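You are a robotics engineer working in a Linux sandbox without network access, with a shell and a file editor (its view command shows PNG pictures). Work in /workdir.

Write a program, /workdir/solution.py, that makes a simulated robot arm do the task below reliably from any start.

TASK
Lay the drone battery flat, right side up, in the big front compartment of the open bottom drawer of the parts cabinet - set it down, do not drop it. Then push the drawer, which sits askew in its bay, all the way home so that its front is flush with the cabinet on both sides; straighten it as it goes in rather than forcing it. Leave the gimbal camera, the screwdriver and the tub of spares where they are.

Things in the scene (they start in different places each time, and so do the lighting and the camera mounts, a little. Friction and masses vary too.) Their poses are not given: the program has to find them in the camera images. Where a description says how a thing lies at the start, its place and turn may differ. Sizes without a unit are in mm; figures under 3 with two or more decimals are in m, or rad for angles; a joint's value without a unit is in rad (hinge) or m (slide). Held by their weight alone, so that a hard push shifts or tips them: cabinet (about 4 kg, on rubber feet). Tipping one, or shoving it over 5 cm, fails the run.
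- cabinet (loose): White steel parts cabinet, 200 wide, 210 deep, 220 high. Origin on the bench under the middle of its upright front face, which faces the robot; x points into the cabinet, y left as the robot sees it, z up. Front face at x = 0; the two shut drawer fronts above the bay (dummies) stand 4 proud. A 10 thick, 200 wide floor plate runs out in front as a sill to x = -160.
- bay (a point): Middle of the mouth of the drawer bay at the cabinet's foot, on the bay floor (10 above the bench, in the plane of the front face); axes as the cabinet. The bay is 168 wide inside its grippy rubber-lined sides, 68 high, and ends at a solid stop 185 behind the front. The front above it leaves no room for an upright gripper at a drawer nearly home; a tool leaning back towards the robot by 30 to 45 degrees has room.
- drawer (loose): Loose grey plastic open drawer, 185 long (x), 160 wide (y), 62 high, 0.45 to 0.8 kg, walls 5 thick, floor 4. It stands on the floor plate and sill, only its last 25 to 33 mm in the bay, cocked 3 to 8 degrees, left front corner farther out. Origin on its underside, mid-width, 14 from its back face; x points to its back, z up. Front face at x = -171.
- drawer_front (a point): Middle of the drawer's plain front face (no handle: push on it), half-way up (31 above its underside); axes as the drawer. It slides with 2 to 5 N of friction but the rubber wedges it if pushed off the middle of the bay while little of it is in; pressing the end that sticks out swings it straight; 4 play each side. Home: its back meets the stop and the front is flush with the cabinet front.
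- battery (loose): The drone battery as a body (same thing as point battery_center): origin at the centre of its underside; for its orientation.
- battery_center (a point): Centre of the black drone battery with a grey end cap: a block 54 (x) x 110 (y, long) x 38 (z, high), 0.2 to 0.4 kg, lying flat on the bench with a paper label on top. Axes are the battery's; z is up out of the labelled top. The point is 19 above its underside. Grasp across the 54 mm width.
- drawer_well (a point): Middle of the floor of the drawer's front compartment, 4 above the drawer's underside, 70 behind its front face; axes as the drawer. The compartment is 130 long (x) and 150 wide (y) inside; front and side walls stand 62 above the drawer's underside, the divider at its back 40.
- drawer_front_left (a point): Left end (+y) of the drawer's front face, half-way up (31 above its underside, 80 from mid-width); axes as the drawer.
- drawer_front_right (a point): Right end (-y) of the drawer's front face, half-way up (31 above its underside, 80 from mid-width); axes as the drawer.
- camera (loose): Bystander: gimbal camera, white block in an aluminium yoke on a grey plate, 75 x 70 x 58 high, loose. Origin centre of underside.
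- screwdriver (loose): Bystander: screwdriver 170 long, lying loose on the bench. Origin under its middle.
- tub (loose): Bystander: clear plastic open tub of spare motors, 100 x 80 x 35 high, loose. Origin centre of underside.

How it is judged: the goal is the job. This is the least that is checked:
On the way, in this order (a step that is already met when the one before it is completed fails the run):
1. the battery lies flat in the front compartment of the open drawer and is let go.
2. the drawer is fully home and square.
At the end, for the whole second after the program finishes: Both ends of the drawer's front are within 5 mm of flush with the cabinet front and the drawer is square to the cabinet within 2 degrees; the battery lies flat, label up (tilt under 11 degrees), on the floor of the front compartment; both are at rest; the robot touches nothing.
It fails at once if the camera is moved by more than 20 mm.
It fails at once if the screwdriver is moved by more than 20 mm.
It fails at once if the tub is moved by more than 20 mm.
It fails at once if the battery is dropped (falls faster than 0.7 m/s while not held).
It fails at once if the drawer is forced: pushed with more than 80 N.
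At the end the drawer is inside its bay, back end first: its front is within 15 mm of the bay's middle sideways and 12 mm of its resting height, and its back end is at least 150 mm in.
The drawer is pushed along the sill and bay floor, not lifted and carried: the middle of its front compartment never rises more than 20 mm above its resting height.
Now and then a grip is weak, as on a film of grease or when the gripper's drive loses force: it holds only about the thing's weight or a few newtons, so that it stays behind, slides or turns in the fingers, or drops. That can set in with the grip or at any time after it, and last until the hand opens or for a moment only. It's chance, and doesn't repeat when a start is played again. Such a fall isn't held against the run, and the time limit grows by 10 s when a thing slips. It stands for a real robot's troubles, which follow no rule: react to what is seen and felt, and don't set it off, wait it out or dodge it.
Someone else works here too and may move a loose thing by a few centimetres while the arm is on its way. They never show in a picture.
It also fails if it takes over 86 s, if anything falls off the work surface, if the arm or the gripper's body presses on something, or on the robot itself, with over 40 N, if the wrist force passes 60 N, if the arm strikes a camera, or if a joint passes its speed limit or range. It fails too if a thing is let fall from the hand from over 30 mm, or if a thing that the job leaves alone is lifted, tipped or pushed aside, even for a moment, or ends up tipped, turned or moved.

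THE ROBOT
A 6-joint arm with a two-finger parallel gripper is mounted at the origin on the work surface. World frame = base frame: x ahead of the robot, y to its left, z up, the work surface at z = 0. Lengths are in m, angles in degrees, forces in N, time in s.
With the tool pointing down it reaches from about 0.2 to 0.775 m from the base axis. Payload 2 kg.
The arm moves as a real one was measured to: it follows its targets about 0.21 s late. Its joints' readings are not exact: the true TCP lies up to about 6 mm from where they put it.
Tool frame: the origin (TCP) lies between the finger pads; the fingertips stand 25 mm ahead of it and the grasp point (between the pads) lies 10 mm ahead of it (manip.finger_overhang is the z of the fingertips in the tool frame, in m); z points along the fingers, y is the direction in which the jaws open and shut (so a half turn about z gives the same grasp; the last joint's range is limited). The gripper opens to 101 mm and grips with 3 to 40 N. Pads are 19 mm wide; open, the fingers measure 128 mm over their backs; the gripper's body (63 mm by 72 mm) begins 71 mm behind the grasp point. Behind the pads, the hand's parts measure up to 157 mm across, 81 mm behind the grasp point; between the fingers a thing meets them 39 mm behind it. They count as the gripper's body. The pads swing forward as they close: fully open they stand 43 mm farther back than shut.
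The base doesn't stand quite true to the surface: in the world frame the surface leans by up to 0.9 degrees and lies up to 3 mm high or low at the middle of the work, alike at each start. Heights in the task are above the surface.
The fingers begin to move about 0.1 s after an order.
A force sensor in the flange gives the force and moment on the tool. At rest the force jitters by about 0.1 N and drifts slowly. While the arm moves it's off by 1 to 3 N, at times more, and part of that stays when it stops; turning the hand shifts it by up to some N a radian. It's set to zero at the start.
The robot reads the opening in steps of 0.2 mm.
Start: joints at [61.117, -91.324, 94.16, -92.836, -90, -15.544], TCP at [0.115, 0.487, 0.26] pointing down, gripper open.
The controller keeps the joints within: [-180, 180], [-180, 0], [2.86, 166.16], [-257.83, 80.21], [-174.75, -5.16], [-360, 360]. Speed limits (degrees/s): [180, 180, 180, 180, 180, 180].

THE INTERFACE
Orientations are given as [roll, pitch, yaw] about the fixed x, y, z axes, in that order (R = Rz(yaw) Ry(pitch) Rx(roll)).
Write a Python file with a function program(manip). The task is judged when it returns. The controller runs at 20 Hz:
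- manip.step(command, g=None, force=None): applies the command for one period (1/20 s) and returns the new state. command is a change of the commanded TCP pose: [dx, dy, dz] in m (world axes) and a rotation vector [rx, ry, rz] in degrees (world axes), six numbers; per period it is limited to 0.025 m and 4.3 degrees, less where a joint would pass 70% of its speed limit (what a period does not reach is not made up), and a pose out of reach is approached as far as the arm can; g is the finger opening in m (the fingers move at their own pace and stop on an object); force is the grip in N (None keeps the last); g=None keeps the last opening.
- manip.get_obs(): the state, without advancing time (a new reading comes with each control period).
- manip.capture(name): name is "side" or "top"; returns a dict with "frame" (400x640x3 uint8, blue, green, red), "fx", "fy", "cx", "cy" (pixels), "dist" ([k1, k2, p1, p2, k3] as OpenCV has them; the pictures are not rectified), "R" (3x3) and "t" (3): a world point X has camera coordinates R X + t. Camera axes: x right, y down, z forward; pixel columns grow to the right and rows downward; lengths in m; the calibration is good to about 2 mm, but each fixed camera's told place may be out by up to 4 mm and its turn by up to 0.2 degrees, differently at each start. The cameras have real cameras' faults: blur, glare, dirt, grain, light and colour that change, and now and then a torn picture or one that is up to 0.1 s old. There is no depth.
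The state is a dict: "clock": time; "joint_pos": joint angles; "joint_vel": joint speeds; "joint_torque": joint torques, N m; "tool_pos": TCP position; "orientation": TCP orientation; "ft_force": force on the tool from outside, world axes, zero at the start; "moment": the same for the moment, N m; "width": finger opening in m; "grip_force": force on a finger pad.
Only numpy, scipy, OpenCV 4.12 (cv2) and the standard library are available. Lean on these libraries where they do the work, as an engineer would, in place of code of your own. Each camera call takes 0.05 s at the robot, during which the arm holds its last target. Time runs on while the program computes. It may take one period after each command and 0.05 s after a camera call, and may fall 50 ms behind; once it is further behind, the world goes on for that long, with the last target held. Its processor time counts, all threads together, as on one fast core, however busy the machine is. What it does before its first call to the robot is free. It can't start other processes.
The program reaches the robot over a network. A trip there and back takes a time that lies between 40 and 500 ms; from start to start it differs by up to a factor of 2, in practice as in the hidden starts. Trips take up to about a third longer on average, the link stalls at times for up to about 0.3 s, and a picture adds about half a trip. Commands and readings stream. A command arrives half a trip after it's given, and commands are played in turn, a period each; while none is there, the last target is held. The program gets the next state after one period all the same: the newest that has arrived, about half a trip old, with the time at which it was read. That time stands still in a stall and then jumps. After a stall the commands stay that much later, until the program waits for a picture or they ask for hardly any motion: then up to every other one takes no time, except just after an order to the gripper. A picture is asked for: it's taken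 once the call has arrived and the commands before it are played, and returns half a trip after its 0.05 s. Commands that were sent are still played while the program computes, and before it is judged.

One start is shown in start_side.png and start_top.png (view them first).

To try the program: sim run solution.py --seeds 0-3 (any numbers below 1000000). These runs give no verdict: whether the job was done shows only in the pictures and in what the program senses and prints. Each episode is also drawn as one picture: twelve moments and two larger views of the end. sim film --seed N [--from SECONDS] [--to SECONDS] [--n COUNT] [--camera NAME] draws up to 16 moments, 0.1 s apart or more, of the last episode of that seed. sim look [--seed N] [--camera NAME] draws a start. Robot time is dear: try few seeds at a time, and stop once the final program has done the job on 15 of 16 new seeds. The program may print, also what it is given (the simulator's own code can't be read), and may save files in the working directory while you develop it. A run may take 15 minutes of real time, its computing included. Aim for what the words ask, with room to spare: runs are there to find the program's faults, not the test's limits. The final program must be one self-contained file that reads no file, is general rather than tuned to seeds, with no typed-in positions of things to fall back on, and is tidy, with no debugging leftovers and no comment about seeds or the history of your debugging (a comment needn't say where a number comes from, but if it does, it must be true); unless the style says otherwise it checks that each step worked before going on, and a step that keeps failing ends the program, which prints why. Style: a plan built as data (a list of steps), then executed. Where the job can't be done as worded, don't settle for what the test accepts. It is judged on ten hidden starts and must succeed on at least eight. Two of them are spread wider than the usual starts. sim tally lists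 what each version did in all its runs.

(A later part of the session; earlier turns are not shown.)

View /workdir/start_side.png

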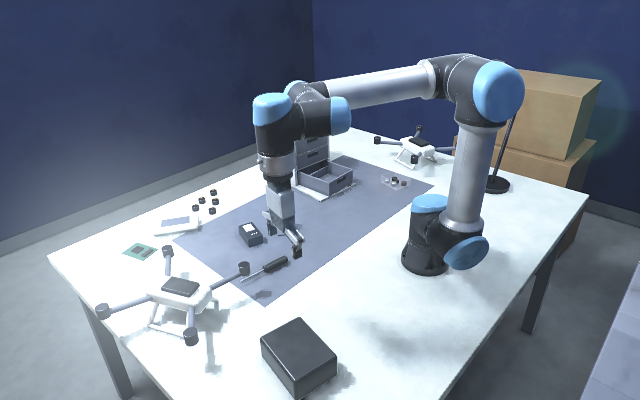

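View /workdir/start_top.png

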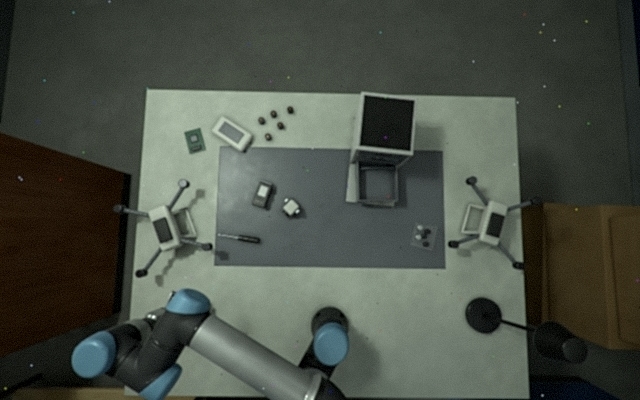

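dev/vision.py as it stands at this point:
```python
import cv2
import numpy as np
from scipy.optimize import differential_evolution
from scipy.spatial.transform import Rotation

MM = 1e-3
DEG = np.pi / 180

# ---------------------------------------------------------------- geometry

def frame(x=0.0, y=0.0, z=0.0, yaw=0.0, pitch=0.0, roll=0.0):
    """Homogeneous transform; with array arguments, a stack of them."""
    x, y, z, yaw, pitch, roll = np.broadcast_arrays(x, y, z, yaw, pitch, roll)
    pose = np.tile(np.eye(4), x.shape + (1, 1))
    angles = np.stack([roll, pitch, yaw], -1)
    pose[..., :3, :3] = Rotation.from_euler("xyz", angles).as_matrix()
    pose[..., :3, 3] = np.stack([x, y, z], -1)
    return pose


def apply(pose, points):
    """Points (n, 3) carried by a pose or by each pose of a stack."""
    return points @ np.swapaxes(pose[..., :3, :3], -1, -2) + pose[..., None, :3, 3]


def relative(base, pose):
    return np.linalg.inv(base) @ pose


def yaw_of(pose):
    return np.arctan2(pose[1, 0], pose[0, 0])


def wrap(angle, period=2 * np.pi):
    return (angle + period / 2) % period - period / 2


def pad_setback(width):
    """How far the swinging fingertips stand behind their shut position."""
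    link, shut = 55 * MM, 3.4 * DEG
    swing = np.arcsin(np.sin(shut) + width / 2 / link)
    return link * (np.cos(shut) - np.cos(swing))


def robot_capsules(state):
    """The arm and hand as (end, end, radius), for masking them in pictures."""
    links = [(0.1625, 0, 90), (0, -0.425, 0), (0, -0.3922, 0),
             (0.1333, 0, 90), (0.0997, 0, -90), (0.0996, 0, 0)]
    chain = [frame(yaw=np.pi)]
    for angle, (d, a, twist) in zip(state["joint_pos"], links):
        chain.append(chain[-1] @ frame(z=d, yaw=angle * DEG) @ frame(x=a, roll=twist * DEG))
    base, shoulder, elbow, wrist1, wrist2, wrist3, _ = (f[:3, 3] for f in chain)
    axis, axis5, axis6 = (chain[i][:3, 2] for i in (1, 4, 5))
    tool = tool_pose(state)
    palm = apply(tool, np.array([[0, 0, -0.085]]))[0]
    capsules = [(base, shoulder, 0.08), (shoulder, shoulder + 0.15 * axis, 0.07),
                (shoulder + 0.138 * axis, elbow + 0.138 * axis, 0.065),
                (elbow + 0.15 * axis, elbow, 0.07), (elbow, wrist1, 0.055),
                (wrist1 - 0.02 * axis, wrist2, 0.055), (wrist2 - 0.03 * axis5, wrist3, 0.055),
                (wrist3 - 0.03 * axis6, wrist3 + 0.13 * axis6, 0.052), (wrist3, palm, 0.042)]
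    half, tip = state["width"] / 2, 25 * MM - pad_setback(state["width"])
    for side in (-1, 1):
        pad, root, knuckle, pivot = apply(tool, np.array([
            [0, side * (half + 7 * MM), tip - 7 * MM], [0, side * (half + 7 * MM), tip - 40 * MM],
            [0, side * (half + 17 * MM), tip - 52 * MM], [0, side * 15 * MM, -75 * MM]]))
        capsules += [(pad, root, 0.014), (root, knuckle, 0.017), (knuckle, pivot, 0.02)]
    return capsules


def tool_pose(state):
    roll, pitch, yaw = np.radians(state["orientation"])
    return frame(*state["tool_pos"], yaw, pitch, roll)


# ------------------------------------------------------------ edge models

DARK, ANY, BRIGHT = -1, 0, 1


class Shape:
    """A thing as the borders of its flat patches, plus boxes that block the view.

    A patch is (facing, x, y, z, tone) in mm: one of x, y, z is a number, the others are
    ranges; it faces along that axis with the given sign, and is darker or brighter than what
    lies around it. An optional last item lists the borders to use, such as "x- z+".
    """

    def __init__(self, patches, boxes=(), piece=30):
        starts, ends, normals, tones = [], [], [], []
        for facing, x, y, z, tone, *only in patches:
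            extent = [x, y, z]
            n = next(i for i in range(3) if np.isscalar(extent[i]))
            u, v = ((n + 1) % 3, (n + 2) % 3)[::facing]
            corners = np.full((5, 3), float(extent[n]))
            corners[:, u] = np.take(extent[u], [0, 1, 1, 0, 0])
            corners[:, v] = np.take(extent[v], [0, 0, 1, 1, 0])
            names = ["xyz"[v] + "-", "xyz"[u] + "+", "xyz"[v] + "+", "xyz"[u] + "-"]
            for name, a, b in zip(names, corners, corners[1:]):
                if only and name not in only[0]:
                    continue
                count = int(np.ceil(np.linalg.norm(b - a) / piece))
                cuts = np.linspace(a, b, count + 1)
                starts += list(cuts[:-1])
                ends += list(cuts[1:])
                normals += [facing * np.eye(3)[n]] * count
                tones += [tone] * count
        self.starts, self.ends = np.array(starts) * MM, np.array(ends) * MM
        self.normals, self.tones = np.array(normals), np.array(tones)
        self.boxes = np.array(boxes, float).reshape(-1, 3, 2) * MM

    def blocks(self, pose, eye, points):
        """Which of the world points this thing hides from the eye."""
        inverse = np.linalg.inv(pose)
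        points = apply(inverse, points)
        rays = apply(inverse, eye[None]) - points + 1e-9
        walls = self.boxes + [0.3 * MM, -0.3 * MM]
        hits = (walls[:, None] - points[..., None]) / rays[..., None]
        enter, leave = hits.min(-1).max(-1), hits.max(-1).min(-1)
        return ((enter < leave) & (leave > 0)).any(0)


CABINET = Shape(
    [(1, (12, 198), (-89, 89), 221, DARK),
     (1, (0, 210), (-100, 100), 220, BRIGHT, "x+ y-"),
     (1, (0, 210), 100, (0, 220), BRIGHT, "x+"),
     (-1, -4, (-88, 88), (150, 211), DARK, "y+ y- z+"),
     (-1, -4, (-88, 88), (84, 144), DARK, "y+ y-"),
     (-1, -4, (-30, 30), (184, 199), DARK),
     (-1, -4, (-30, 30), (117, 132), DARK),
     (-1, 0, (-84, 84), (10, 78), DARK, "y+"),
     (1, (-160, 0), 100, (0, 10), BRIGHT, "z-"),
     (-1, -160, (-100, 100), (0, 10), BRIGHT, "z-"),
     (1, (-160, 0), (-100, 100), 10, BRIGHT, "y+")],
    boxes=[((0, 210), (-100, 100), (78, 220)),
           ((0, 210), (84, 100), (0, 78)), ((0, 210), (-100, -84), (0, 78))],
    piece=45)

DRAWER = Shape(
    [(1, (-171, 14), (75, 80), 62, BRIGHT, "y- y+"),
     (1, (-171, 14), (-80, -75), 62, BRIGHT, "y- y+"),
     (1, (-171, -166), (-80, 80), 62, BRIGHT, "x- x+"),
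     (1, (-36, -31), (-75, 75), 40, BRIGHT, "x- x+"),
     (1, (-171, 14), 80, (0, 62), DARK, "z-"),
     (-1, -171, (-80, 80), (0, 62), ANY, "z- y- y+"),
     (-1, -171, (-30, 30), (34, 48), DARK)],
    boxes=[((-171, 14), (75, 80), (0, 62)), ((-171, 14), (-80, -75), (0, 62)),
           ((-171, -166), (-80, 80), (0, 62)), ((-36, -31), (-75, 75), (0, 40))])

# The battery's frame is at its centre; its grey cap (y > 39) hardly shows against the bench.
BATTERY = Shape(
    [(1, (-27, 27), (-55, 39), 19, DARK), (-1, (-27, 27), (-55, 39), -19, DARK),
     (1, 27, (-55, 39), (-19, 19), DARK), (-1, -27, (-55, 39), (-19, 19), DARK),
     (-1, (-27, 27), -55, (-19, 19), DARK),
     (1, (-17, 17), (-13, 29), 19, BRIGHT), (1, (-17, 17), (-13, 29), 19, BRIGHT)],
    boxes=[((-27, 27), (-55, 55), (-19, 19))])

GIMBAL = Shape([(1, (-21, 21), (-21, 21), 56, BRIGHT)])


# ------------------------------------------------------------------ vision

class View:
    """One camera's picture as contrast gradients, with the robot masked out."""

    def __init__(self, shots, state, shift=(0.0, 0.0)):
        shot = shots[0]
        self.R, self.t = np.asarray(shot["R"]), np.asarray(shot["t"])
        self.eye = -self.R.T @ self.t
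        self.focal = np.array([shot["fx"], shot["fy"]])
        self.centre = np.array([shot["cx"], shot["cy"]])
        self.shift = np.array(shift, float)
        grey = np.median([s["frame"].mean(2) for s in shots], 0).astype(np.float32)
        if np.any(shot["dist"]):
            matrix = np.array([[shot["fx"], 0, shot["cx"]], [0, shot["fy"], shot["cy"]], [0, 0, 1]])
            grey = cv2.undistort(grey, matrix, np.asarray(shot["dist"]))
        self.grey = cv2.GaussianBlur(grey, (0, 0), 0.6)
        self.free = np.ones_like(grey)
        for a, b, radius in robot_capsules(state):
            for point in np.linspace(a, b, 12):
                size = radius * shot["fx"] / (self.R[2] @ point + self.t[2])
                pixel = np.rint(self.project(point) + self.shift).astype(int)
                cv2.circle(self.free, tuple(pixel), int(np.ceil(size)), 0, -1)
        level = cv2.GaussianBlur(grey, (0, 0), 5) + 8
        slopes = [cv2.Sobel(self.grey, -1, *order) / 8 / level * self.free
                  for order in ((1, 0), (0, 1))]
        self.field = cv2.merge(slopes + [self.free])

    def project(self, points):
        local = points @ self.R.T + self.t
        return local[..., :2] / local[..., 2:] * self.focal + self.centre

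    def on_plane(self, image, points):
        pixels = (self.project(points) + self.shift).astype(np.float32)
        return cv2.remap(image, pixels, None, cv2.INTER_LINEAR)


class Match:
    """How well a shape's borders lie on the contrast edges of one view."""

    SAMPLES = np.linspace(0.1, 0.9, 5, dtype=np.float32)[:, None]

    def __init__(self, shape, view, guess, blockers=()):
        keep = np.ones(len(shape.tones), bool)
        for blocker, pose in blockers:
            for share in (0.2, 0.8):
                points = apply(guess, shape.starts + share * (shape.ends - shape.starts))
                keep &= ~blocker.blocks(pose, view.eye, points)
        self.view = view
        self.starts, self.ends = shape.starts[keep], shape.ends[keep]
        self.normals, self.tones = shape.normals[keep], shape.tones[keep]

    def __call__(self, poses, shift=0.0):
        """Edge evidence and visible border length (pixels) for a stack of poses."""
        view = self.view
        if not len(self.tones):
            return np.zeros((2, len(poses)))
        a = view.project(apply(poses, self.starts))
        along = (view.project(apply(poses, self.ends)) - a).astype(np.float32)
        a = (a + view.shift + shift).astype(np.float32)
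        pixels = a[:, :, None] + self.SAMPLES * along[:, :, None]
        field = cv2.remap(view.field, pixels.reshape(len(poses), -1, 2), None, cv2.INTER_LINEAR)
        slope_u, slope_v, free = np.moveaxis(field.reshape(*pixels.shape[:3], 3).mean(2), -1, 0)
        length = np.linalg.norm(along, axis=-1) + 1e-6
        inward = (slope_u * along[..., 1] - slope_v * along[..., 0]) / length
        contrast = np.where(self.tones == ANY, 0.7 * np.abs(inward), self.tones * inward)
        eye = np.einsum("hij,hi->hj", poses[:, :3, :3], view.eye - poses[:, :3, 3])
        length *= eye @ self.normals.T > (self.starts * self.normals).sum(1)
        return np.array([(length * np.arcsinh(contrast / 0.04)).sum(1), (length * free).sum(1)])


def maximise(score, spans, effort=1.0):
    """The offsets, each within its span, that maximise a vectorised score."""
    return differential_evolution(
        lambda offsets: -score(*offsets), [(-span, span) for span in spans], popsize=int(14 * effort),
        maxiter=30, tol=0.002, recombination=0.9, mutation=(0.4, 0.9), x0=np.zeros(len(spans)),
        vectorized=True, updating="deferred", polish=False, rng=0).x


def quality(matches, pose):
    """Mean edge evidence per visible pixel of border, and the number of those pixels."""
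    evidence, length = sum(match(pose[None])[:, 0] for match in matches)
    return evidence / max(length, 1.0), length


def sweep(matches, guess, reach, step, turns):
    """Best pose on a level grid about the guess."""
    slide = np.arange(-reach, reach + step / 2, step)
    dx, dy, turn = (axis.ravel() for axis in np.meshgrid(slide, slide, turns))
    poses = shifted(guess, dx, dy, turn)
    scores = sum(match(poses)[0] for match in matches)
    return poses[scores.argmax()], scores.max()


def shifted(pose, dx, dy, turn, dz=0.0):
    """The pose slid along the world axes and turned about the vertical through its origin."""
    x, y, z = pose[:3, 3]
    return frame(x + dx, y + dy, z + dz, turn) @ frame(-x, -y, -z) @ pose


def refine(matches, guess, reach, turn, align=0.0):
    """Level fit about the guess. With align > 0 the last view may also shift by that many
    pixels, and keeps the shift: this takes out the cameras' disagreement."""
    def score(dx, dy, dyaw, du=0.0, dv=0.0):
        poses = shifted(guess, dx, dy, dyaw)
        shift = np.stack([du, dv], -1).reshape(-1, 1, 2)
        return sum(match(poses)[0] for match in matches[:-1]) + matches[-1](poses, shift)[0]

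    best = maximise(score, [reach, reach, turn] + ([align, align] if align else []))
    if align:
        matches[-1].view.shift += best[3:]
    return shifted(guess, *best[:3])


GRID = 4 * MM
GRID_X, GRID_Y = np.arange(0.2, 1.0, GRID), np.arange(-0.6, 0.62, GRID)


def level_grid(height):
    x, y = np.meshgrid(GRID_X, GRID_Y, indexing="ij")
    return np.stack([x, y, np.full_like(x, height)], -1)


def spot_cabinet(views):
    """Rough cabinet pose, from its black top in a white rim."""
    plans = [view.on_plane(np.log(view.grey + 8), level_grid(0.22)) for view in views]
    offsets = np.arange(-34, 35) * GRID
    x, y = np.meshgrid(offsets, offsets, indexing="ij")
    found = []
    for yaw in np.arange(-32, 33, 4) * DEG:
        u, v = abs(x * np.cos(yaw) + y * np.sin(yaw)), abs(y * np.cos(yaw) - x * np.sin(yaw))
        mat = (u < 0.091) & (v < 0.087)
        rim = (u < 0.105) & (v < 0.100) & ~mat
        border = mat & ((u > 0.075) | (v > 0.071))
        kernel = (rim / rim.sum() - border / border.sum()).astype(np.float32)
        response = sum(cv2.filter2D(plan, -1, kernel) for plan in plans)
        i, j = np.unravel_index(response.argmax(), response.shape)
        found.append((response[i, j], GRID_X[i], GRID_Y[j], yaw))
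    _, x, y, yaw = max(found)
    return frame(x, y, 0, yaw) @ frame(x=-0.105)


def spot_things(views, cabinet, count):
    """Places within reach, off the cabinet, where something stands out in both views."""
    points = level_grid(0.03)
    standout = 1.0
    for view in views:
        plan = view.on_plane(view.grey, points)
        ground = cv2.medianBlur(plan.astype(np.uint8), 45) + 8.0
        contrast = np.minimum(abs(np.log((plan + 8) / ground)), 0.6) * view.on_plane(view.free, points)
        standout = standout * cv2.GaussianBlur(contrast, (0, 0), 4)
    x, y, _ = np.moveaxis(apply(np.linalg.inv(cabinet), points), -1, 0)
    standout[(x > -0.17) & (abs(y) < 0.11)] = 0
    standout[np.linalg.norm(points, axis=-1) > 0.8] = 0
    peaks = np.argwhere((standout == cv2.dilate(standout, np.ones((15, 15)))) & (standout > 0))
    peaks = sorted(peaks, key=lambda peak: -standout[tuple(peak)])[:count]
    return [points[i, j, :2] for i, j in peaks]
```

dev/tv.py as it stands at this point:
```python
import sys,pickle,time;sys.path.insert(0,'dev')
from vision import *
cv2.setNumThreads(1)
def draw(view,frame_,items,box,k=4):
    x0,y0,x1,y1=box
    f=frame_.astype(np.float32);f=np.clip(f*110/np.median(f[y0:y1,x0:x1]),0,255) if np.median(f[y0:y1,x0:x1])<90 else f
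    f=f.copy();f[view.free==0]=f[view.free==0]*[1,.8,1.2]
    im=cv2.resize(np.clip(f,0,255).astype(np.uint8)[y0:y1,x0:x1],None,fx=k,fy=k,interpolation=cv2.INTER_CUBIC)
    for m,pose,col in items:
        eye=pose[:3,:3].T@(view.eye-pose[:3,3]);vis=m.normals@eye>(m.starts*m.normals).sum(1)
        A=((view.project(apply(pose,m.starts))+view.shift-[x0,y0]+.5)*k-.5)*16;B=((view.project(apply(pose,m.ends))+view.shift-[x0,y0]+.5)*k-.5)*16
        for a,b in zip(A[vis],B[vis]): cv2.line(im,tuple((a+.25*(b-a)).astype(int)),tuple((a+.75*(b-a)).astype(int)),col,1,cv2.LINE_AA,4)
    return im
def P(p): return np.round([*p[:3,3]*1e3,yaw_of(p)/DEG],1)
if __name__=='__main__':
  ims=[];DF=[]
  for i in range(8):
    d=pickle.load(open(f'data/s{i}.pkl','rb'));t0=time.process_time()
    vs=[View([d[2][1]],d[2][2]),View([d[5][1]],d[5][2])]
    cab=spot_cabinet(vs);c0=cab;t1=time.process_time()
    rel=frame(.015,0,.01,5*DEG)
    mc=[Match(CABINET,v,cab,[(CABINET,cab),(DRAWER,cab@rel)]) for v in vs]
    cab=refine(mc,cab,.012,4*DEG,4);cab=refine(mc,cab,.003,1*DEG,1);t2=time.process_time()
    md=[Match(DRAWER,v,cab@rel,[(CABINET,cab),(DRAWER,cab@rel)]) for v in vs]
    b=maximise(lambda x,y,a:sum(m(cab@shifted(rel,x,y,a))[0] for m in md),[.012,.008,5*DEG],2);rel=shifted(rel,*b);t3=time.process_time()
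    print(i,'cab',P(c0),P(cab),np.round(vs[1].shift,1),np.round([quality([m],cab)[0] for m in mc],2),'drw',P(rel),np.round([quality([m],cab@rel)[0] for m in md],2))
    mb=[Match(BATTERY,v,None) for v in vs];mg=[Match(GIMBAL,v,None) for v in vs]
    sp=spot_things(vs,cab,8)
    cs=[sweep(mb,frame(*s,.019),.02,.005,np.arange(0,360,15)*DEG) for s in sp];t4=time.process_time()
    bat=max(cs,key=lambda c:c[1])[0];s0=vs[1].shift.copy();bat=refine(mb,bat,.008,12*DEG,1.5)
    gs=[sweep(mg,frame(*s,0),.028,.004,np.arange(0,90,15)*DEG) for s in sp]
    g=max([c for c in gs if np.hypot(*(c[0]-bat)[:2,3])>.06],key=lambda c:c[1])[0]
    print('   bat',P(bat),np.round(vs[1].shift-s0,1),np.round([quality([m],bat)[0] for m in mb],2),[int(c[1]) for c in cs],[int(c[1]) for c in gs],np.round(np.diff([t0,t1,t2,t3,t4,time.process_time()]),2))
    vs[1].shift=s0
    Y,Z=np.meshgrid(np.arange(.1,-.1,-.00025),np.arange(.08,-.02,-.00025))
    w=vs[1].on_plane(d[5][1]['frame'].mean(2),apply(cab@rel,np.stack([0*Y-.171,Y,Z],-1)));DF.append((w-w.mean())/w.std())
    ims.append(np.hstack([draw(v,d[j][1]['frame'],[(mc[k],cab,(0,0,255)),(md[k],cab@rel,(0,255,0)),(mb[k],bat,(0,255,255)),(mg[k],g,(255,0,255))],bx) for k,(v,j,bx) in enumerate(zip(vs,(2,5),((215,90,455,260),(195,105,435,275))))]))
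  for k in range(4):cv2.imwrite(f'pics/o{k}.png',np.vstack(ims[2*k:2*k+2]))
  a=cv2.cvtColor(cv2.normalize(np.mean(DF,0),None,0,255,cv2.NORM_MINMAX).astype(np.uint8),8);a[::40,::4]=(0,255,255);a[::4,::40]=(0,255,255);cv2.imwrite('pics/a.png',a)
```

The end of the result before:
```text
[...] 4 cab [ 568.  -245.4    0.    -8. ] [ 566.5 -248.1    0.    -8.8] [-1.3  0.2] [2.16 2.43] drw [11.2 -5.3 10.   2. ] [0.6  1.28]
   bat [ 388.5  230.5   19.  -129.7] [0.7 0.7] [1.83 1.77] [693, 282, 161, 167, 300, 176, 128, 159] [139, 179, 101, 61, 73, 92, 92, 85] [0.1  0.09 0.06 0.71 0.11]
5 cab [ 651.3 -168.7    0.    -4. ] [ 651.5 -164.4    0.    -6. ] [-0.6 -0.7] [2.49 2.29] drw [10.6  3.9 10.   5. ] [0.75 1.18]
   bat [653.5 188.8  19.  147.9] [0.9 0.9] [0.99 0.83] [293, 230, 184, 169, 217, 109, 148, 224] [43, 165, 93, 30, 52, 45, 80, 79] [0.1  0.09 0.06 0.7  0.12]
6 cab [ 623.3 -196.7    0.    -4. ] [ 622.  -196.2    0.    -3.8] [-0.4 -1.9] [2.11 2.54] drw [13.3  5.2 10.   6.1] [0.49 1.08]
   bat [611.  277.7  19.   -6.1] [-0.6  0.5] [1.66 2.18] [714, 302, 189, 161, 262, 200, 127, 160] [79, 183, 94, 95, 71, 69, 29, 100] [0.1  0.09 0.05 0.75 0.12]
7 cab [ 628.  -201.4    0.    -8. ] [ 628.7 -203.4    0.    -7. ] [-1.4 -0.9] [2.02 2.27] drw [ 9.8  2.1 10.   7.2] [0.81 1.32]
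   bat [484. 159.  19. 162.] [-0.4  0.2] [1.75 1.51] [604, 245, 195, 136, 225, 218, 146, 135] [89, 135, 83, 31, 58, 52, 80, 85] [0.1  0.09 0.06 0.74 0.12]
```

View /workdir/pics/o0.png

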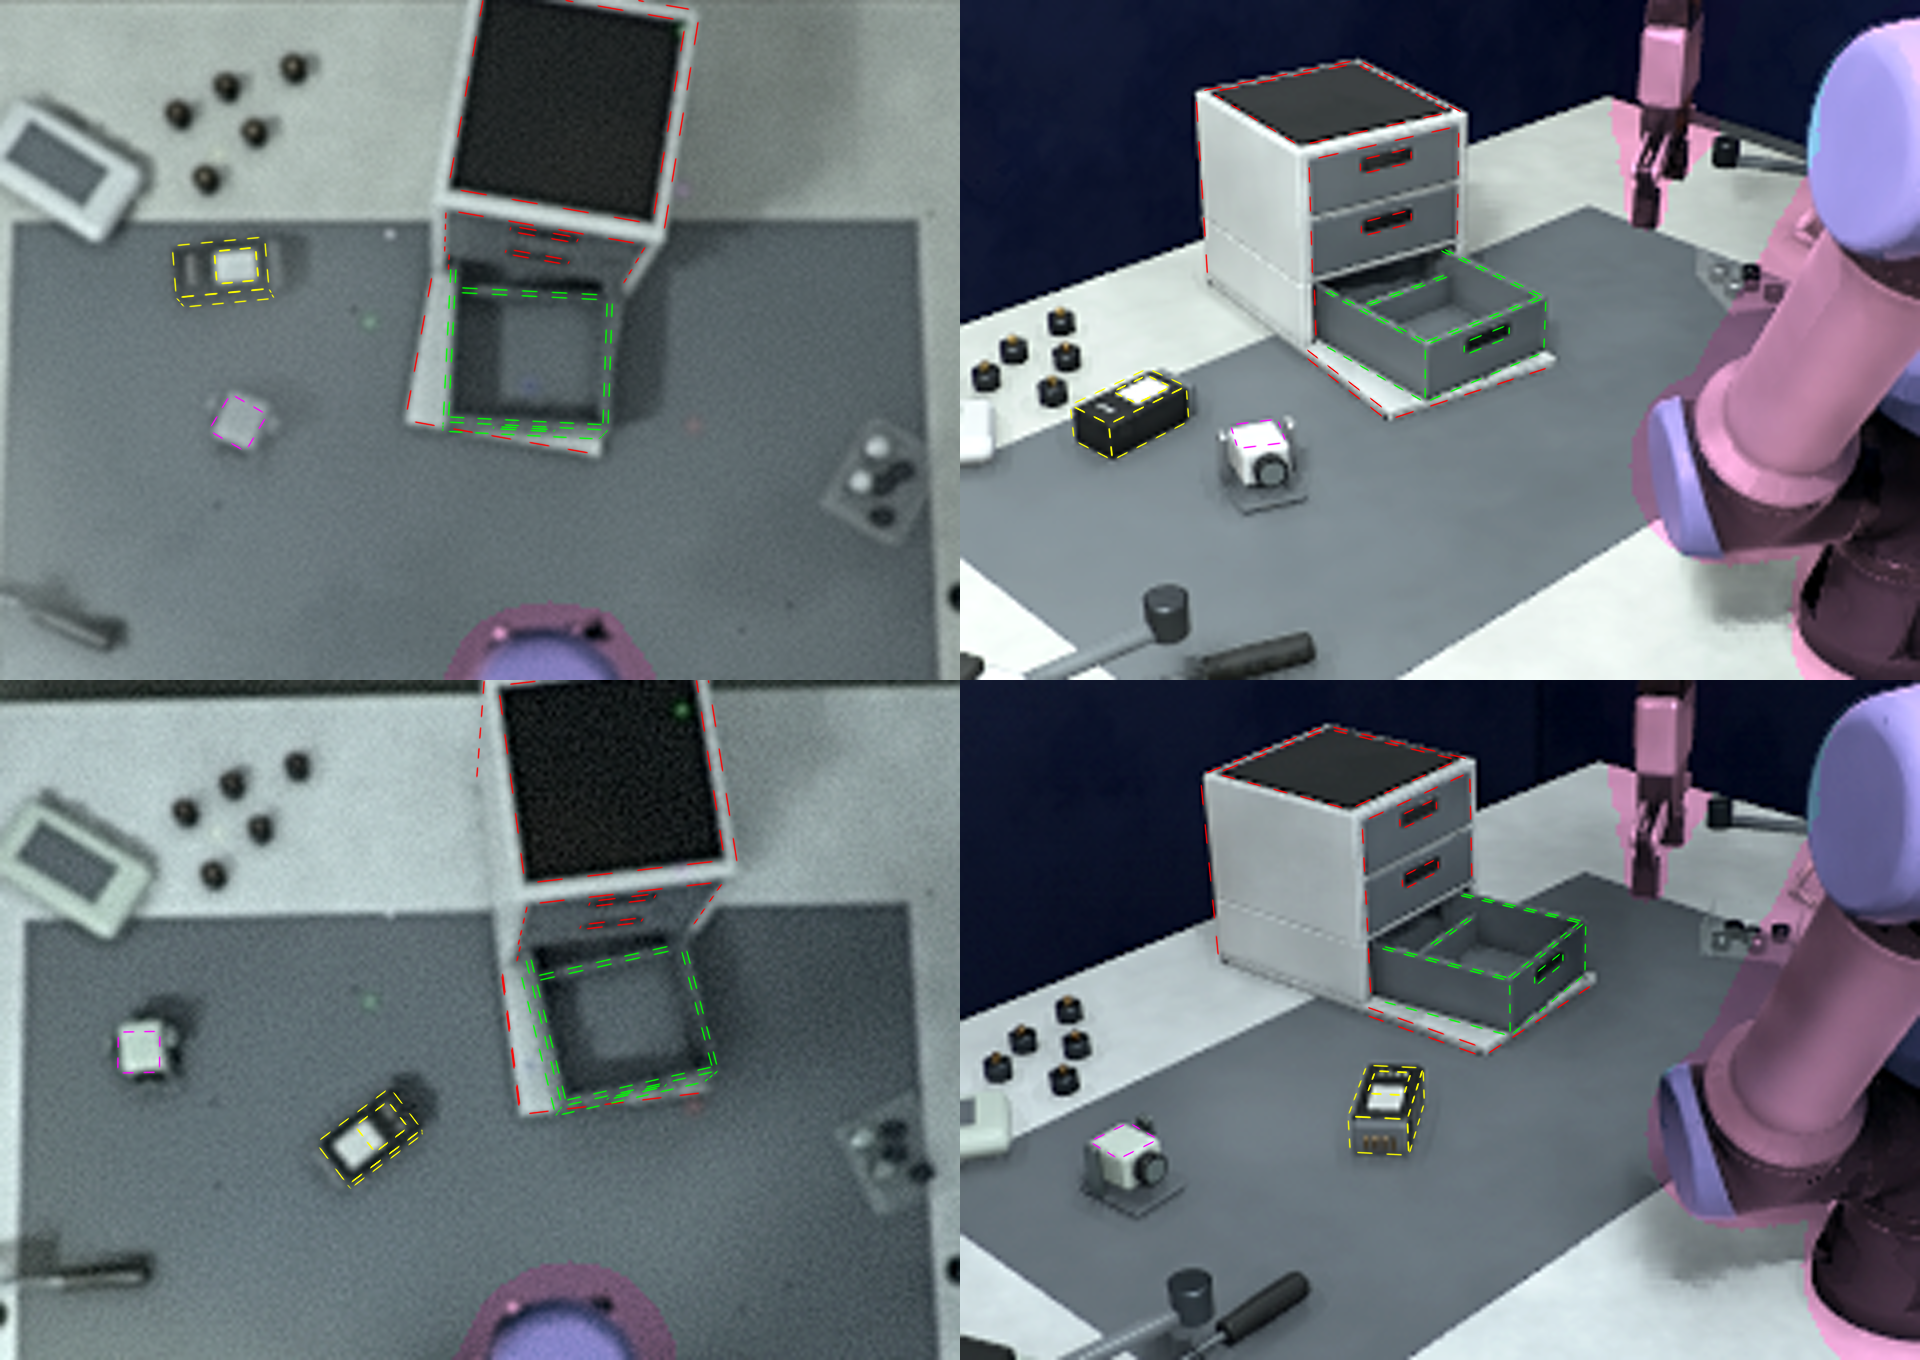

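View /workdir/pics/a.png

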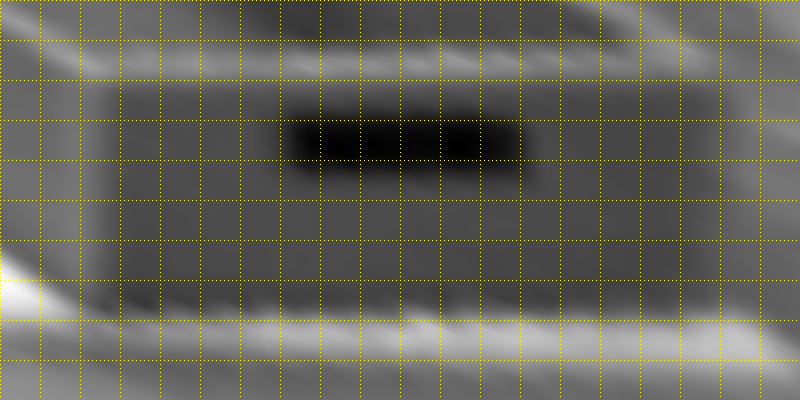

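```bash
cd /workdir; python3 - <<'E'
s=open('dev/vision.py').read()
s=s.replace("(-1, -171, (-30, 30), (34, 48), DARK)]","(-1, -171, (-30, 30), (37, 52), DARK)]")
s=s.replace("""        self.field = cv2.merge(slopes + [self.free])
""","""        self.field = cv2.merge(slopes + [self.free])
        self.soft_field = cv2.GaussianBlur(self.field, (0, 0), 1.3)
""")
s=s.replace("def __call__(self, poses, shift=0.0):","def __call__(self, poses, shift=0.0, soft=False):")
s=s.replace("""        field = cv2.remap(view.field, pixels.reshape(len(poses), -1, 2), None, cv2.INTER_LINEAR)
        slope_u, slope_v, free = np.moveaxis(field.reshape(*pixels.shape[:3], 3).mean(2), -1, 0)
""","""        field = cv2.remap(view.soft_field if soft else view.field,
                          pixels.reshape(-1, len(self.tones), 2), None, cv2.INTER_LINEAR)
        slope_u, slope_v, free = np.moveaxis(field.reshape(*pixels.shape[:3], 3).mean(0), -1, 0)
""")
s=s.replace("pixels = a[:, :, None] + self.SAMPLES * along[:, :, None]","pixels = a + self.SAMPLES * along")
s=s.replace("np.linspace(0.1, 0.9, 5, dtype=np.float32)[:, None]","np.linspace(0.1, 0.9, 5, dtype=np.float32).reshape(-1, 1, 1, 1)")
s=s.replace("sum(match(poses)[0] for match in matches)\n    return poses[scores","sum(match(poses, soft=True)[0] for match in matches)\n    return poses[scores")
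open('dev/vision.py','w').write(s)
s=open('dev/tv.py').read()
s=s.replace("bat=max(cs,key=lambda c:c[1])[0];s0=vs[1].shift.copy();","""s0=vs[1].shift.copy()
    cc=[refine(mb,c[0]@f,.009,14*DEG) for c in sorted(cs,key=lambda c:-c[1])[:2] for f in (frame(),frame(y=-.016,yaw=np.pi))];print(np.round([quality(mb,c)[0] for c in cc],2));bat=max(cc,key=lambda c:quality(mb,c)[0]);""").replace("bat,.008,12*DEG,1.5","bat,.004,4*DEG,1.5").replace(".02,.005,np",".021,.007,np")
s=s.replace("t3=time.process_time()\n","t3=time.process_time()\n    for m in md: print('      ',np.round(maximise(lambda x,y,a:m(cab@shifted(rel,x,y,a))[0],[.008,.008,3*DEG],2)*[1e3,1e3,1/DEG],1),end='')\n    print()\n")
s=s.replace("w=vs[1].on_plane(d[5][1]['frame'].mean(2),apply(cab@rel,np.stack([0*Y-.171,Y,Z],-1)));","""w=vs[1].on_plane(d[5][1]['frame'].mean(2),apply(cab@rel,np.stack([0*Y-.171,Y,Z],-1)))
    w=np.hstack([w,vs[1].on_plane(d[5][1]['frame'].mean(2),apply(cab@rel,np.stack([Y-.08,0*Y+.08,Z],-1)))])
    Y,X=np.meshgrid(np.arange(.1,-.1,-.00025),np.arange(.01,-.19,-.00025))
    w=np.vstack([w,np.hstack([v.on_plane(d[j][1]['frame'].mean(2),apply(cab@rel,np.stack([X,Y,0*Y+.062],-1))) for v,j in zip(vs,(2,5))])]);""")
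open('dev/tv.py','w').write(s)
E
OMP_NUM_THREADS=1 python3 dev/tv.py
```

View /workdir/pics/a.png

View /workdir/pics/o2.png

```text
       [-0.3 -0.8 -0.9]       [ 0.6 -0.   0.3]
0 cab [657.3 -58.2   0.  -12. ] [661.3 -63.2   0.  -10.5] [1.3 1. ] [2.66 2.55] drw [13.8  2.8 10.   7.5] [0.63 1.31]
[1.62 0.9  0.54 0.47]
   bat [ 675.   243.2   19.  -173.8] [0.7 0.3] [1.56 1.75] [197, 484, 131, 149, 185, 210, 139, 79] [29, 74, 84, 70, 121, 75, 80, 54] [0.12 0.05 0.03 0.28 0.12]
       [-1.1 -0.3 -0.5]       [ 1.  -2.4  0.4]
1 cab [ 676.  -130.6    0.     8. ] [ 674.3 -126.9    0.     5.7] [ 0.8 -0.7] [2.57 2.43] drw [11.2  2.7 10.   6.1] [0.74 1.14]
[1.96 1.05 0.68 0.44]
   bat [476.9 118.5  19.   35.1] [0.2 0.1] [1.86 2.09] [379, 244, 118, 135, 172, 157, 182, 169] [31, 161, 52, 55, 51, 86, 82, 58] [0.11 0.05 0.03 0.25 0.15]
       [ 0.1 -0.6  0. ]       [-4.5  2.6  0.2]
2 cab [ 656.  -133.4    0.    -8. ] [ 653.8 -131.3    0.    -9.3] [-1.1 -1. ] [2.39 2.4 ] drw [14.   3.8 10.   4.7] [0.94 1.18]
[1.61 0.99 0.66 0.2 ]
   bat [537.6 399.8  19.   44.2] [-0.1  0.7] [1.56 1.78] [452, 250, 251, 146, 191, 181, 107, 138] [96, 56, 159, 9, 101, 70, 76, 39] [0.1  0.05 0.04 0.26 0.17]
       [ 0.5 -1.5 -0.5]       [-0.5  7.8  1.7]
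3 cab [ 699. -112.    0.    0.] [ 695.9 -109.8    0.    -0.9] [-0.3 -1.4] [2.5  2.29] drw [ 9.2 -3.3 10.   3.1] [0.7  1.18]
[1.7  0.97 0.63 0.11]
   bat [508.2 334.3  19.  164.9] [-0.2  0.5] [1.77 1.7 ] [576, 221, 202, 133, 234, 226, 171, 123] [84, 81, 95, 39, 144, 82, 70, 46] [0.11 0.05 0.04 0.25 0.16]
       [-0.6  5.   2.7]       [-0.1 -1.6 -0.6]
4 cab [ 568.  -245.4    0.    -8. ] [ 566.5 -248.1    0.    -8.8] [-1.3  0.2] [2.16 2.43] drw [10.9 -5.  10.   2.1] [0.61 1.32]
[1.76 1.08 0.62 0.28]
   bat [ 388.5  230.6   19.  -129.6] [0.6 0.6] [1.83 1.77] [521, 254, 129, 137, 267, 131, 121, 137] [120, 162, 87, 43, 67, 81, 71, 72] [0.1  0.05 0.03 0.25 0.13]
       [ 0.1 -0.5 -0.4]       [-0.8  0.3  0.4]
5 cab [ 651.3 -168.7    0.    -4. ] [ 651.5 -164.4    0.    -6. ] [-0.6 -0.7] [2.49 2.29] drw [10.6  4.1 10.   5. ] [0.75 1.19]
[1.11 0.4  0.53 0.25]
   bat [660.1 198.   19.  -30.9] [0.1 0.8] [1.35 1.78] [207, 194, 160, 148, 182, 105, 126, 199] [47, 140, 85, 25, 29, 37, 79, 72] [0.1  0.05 0.04 0.24 0.17]
       [0.1 3.4 0.9]       [-2.2 -5.7 -2.6]
6 cab [ 623.3 -196.7    0.    -4. ] [ 622.  -196.2    0.    -3.8] [-0.4 -1.9] [2.11 2.54] drw [13.   4.8 10.   6.1] [0.49 1.1 ]
[1.87 1.1  0.63 0.45]
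   bat [611.2 277.8  19.   -5.2] [-0.6  0.5] [1.66 2.18] [572, 258, 151, 126, 236, 165, 73, 144] [72, 166, 81, 81, 63, 58, 25, 86] [0.1  0.05 0.03 0.25 0.13]
       [-0.1 -4.9 -1.3]       [0.9 2.3 0.7]
7 cab [ 628.  -201.4    0.    -8. ] [ 628.7 -203.4    0.    -7. ] [-1.4 -0.9] [2.02 2.27] drw [ 9.8  2.1 10.   7.2] [0.81 1.36]
[1.6  1.04 0.65 0.03]
   bat [484.  158.9  19.  162.1] [-0.5  0.3] [1.75 1.5 ] [476, 234, 177, 88, 184, 173, 125, 121] [96, 124, 82, 18, 44, 35, 67, 65] [0.1  0.05 0.03 0.24 0.15]
```

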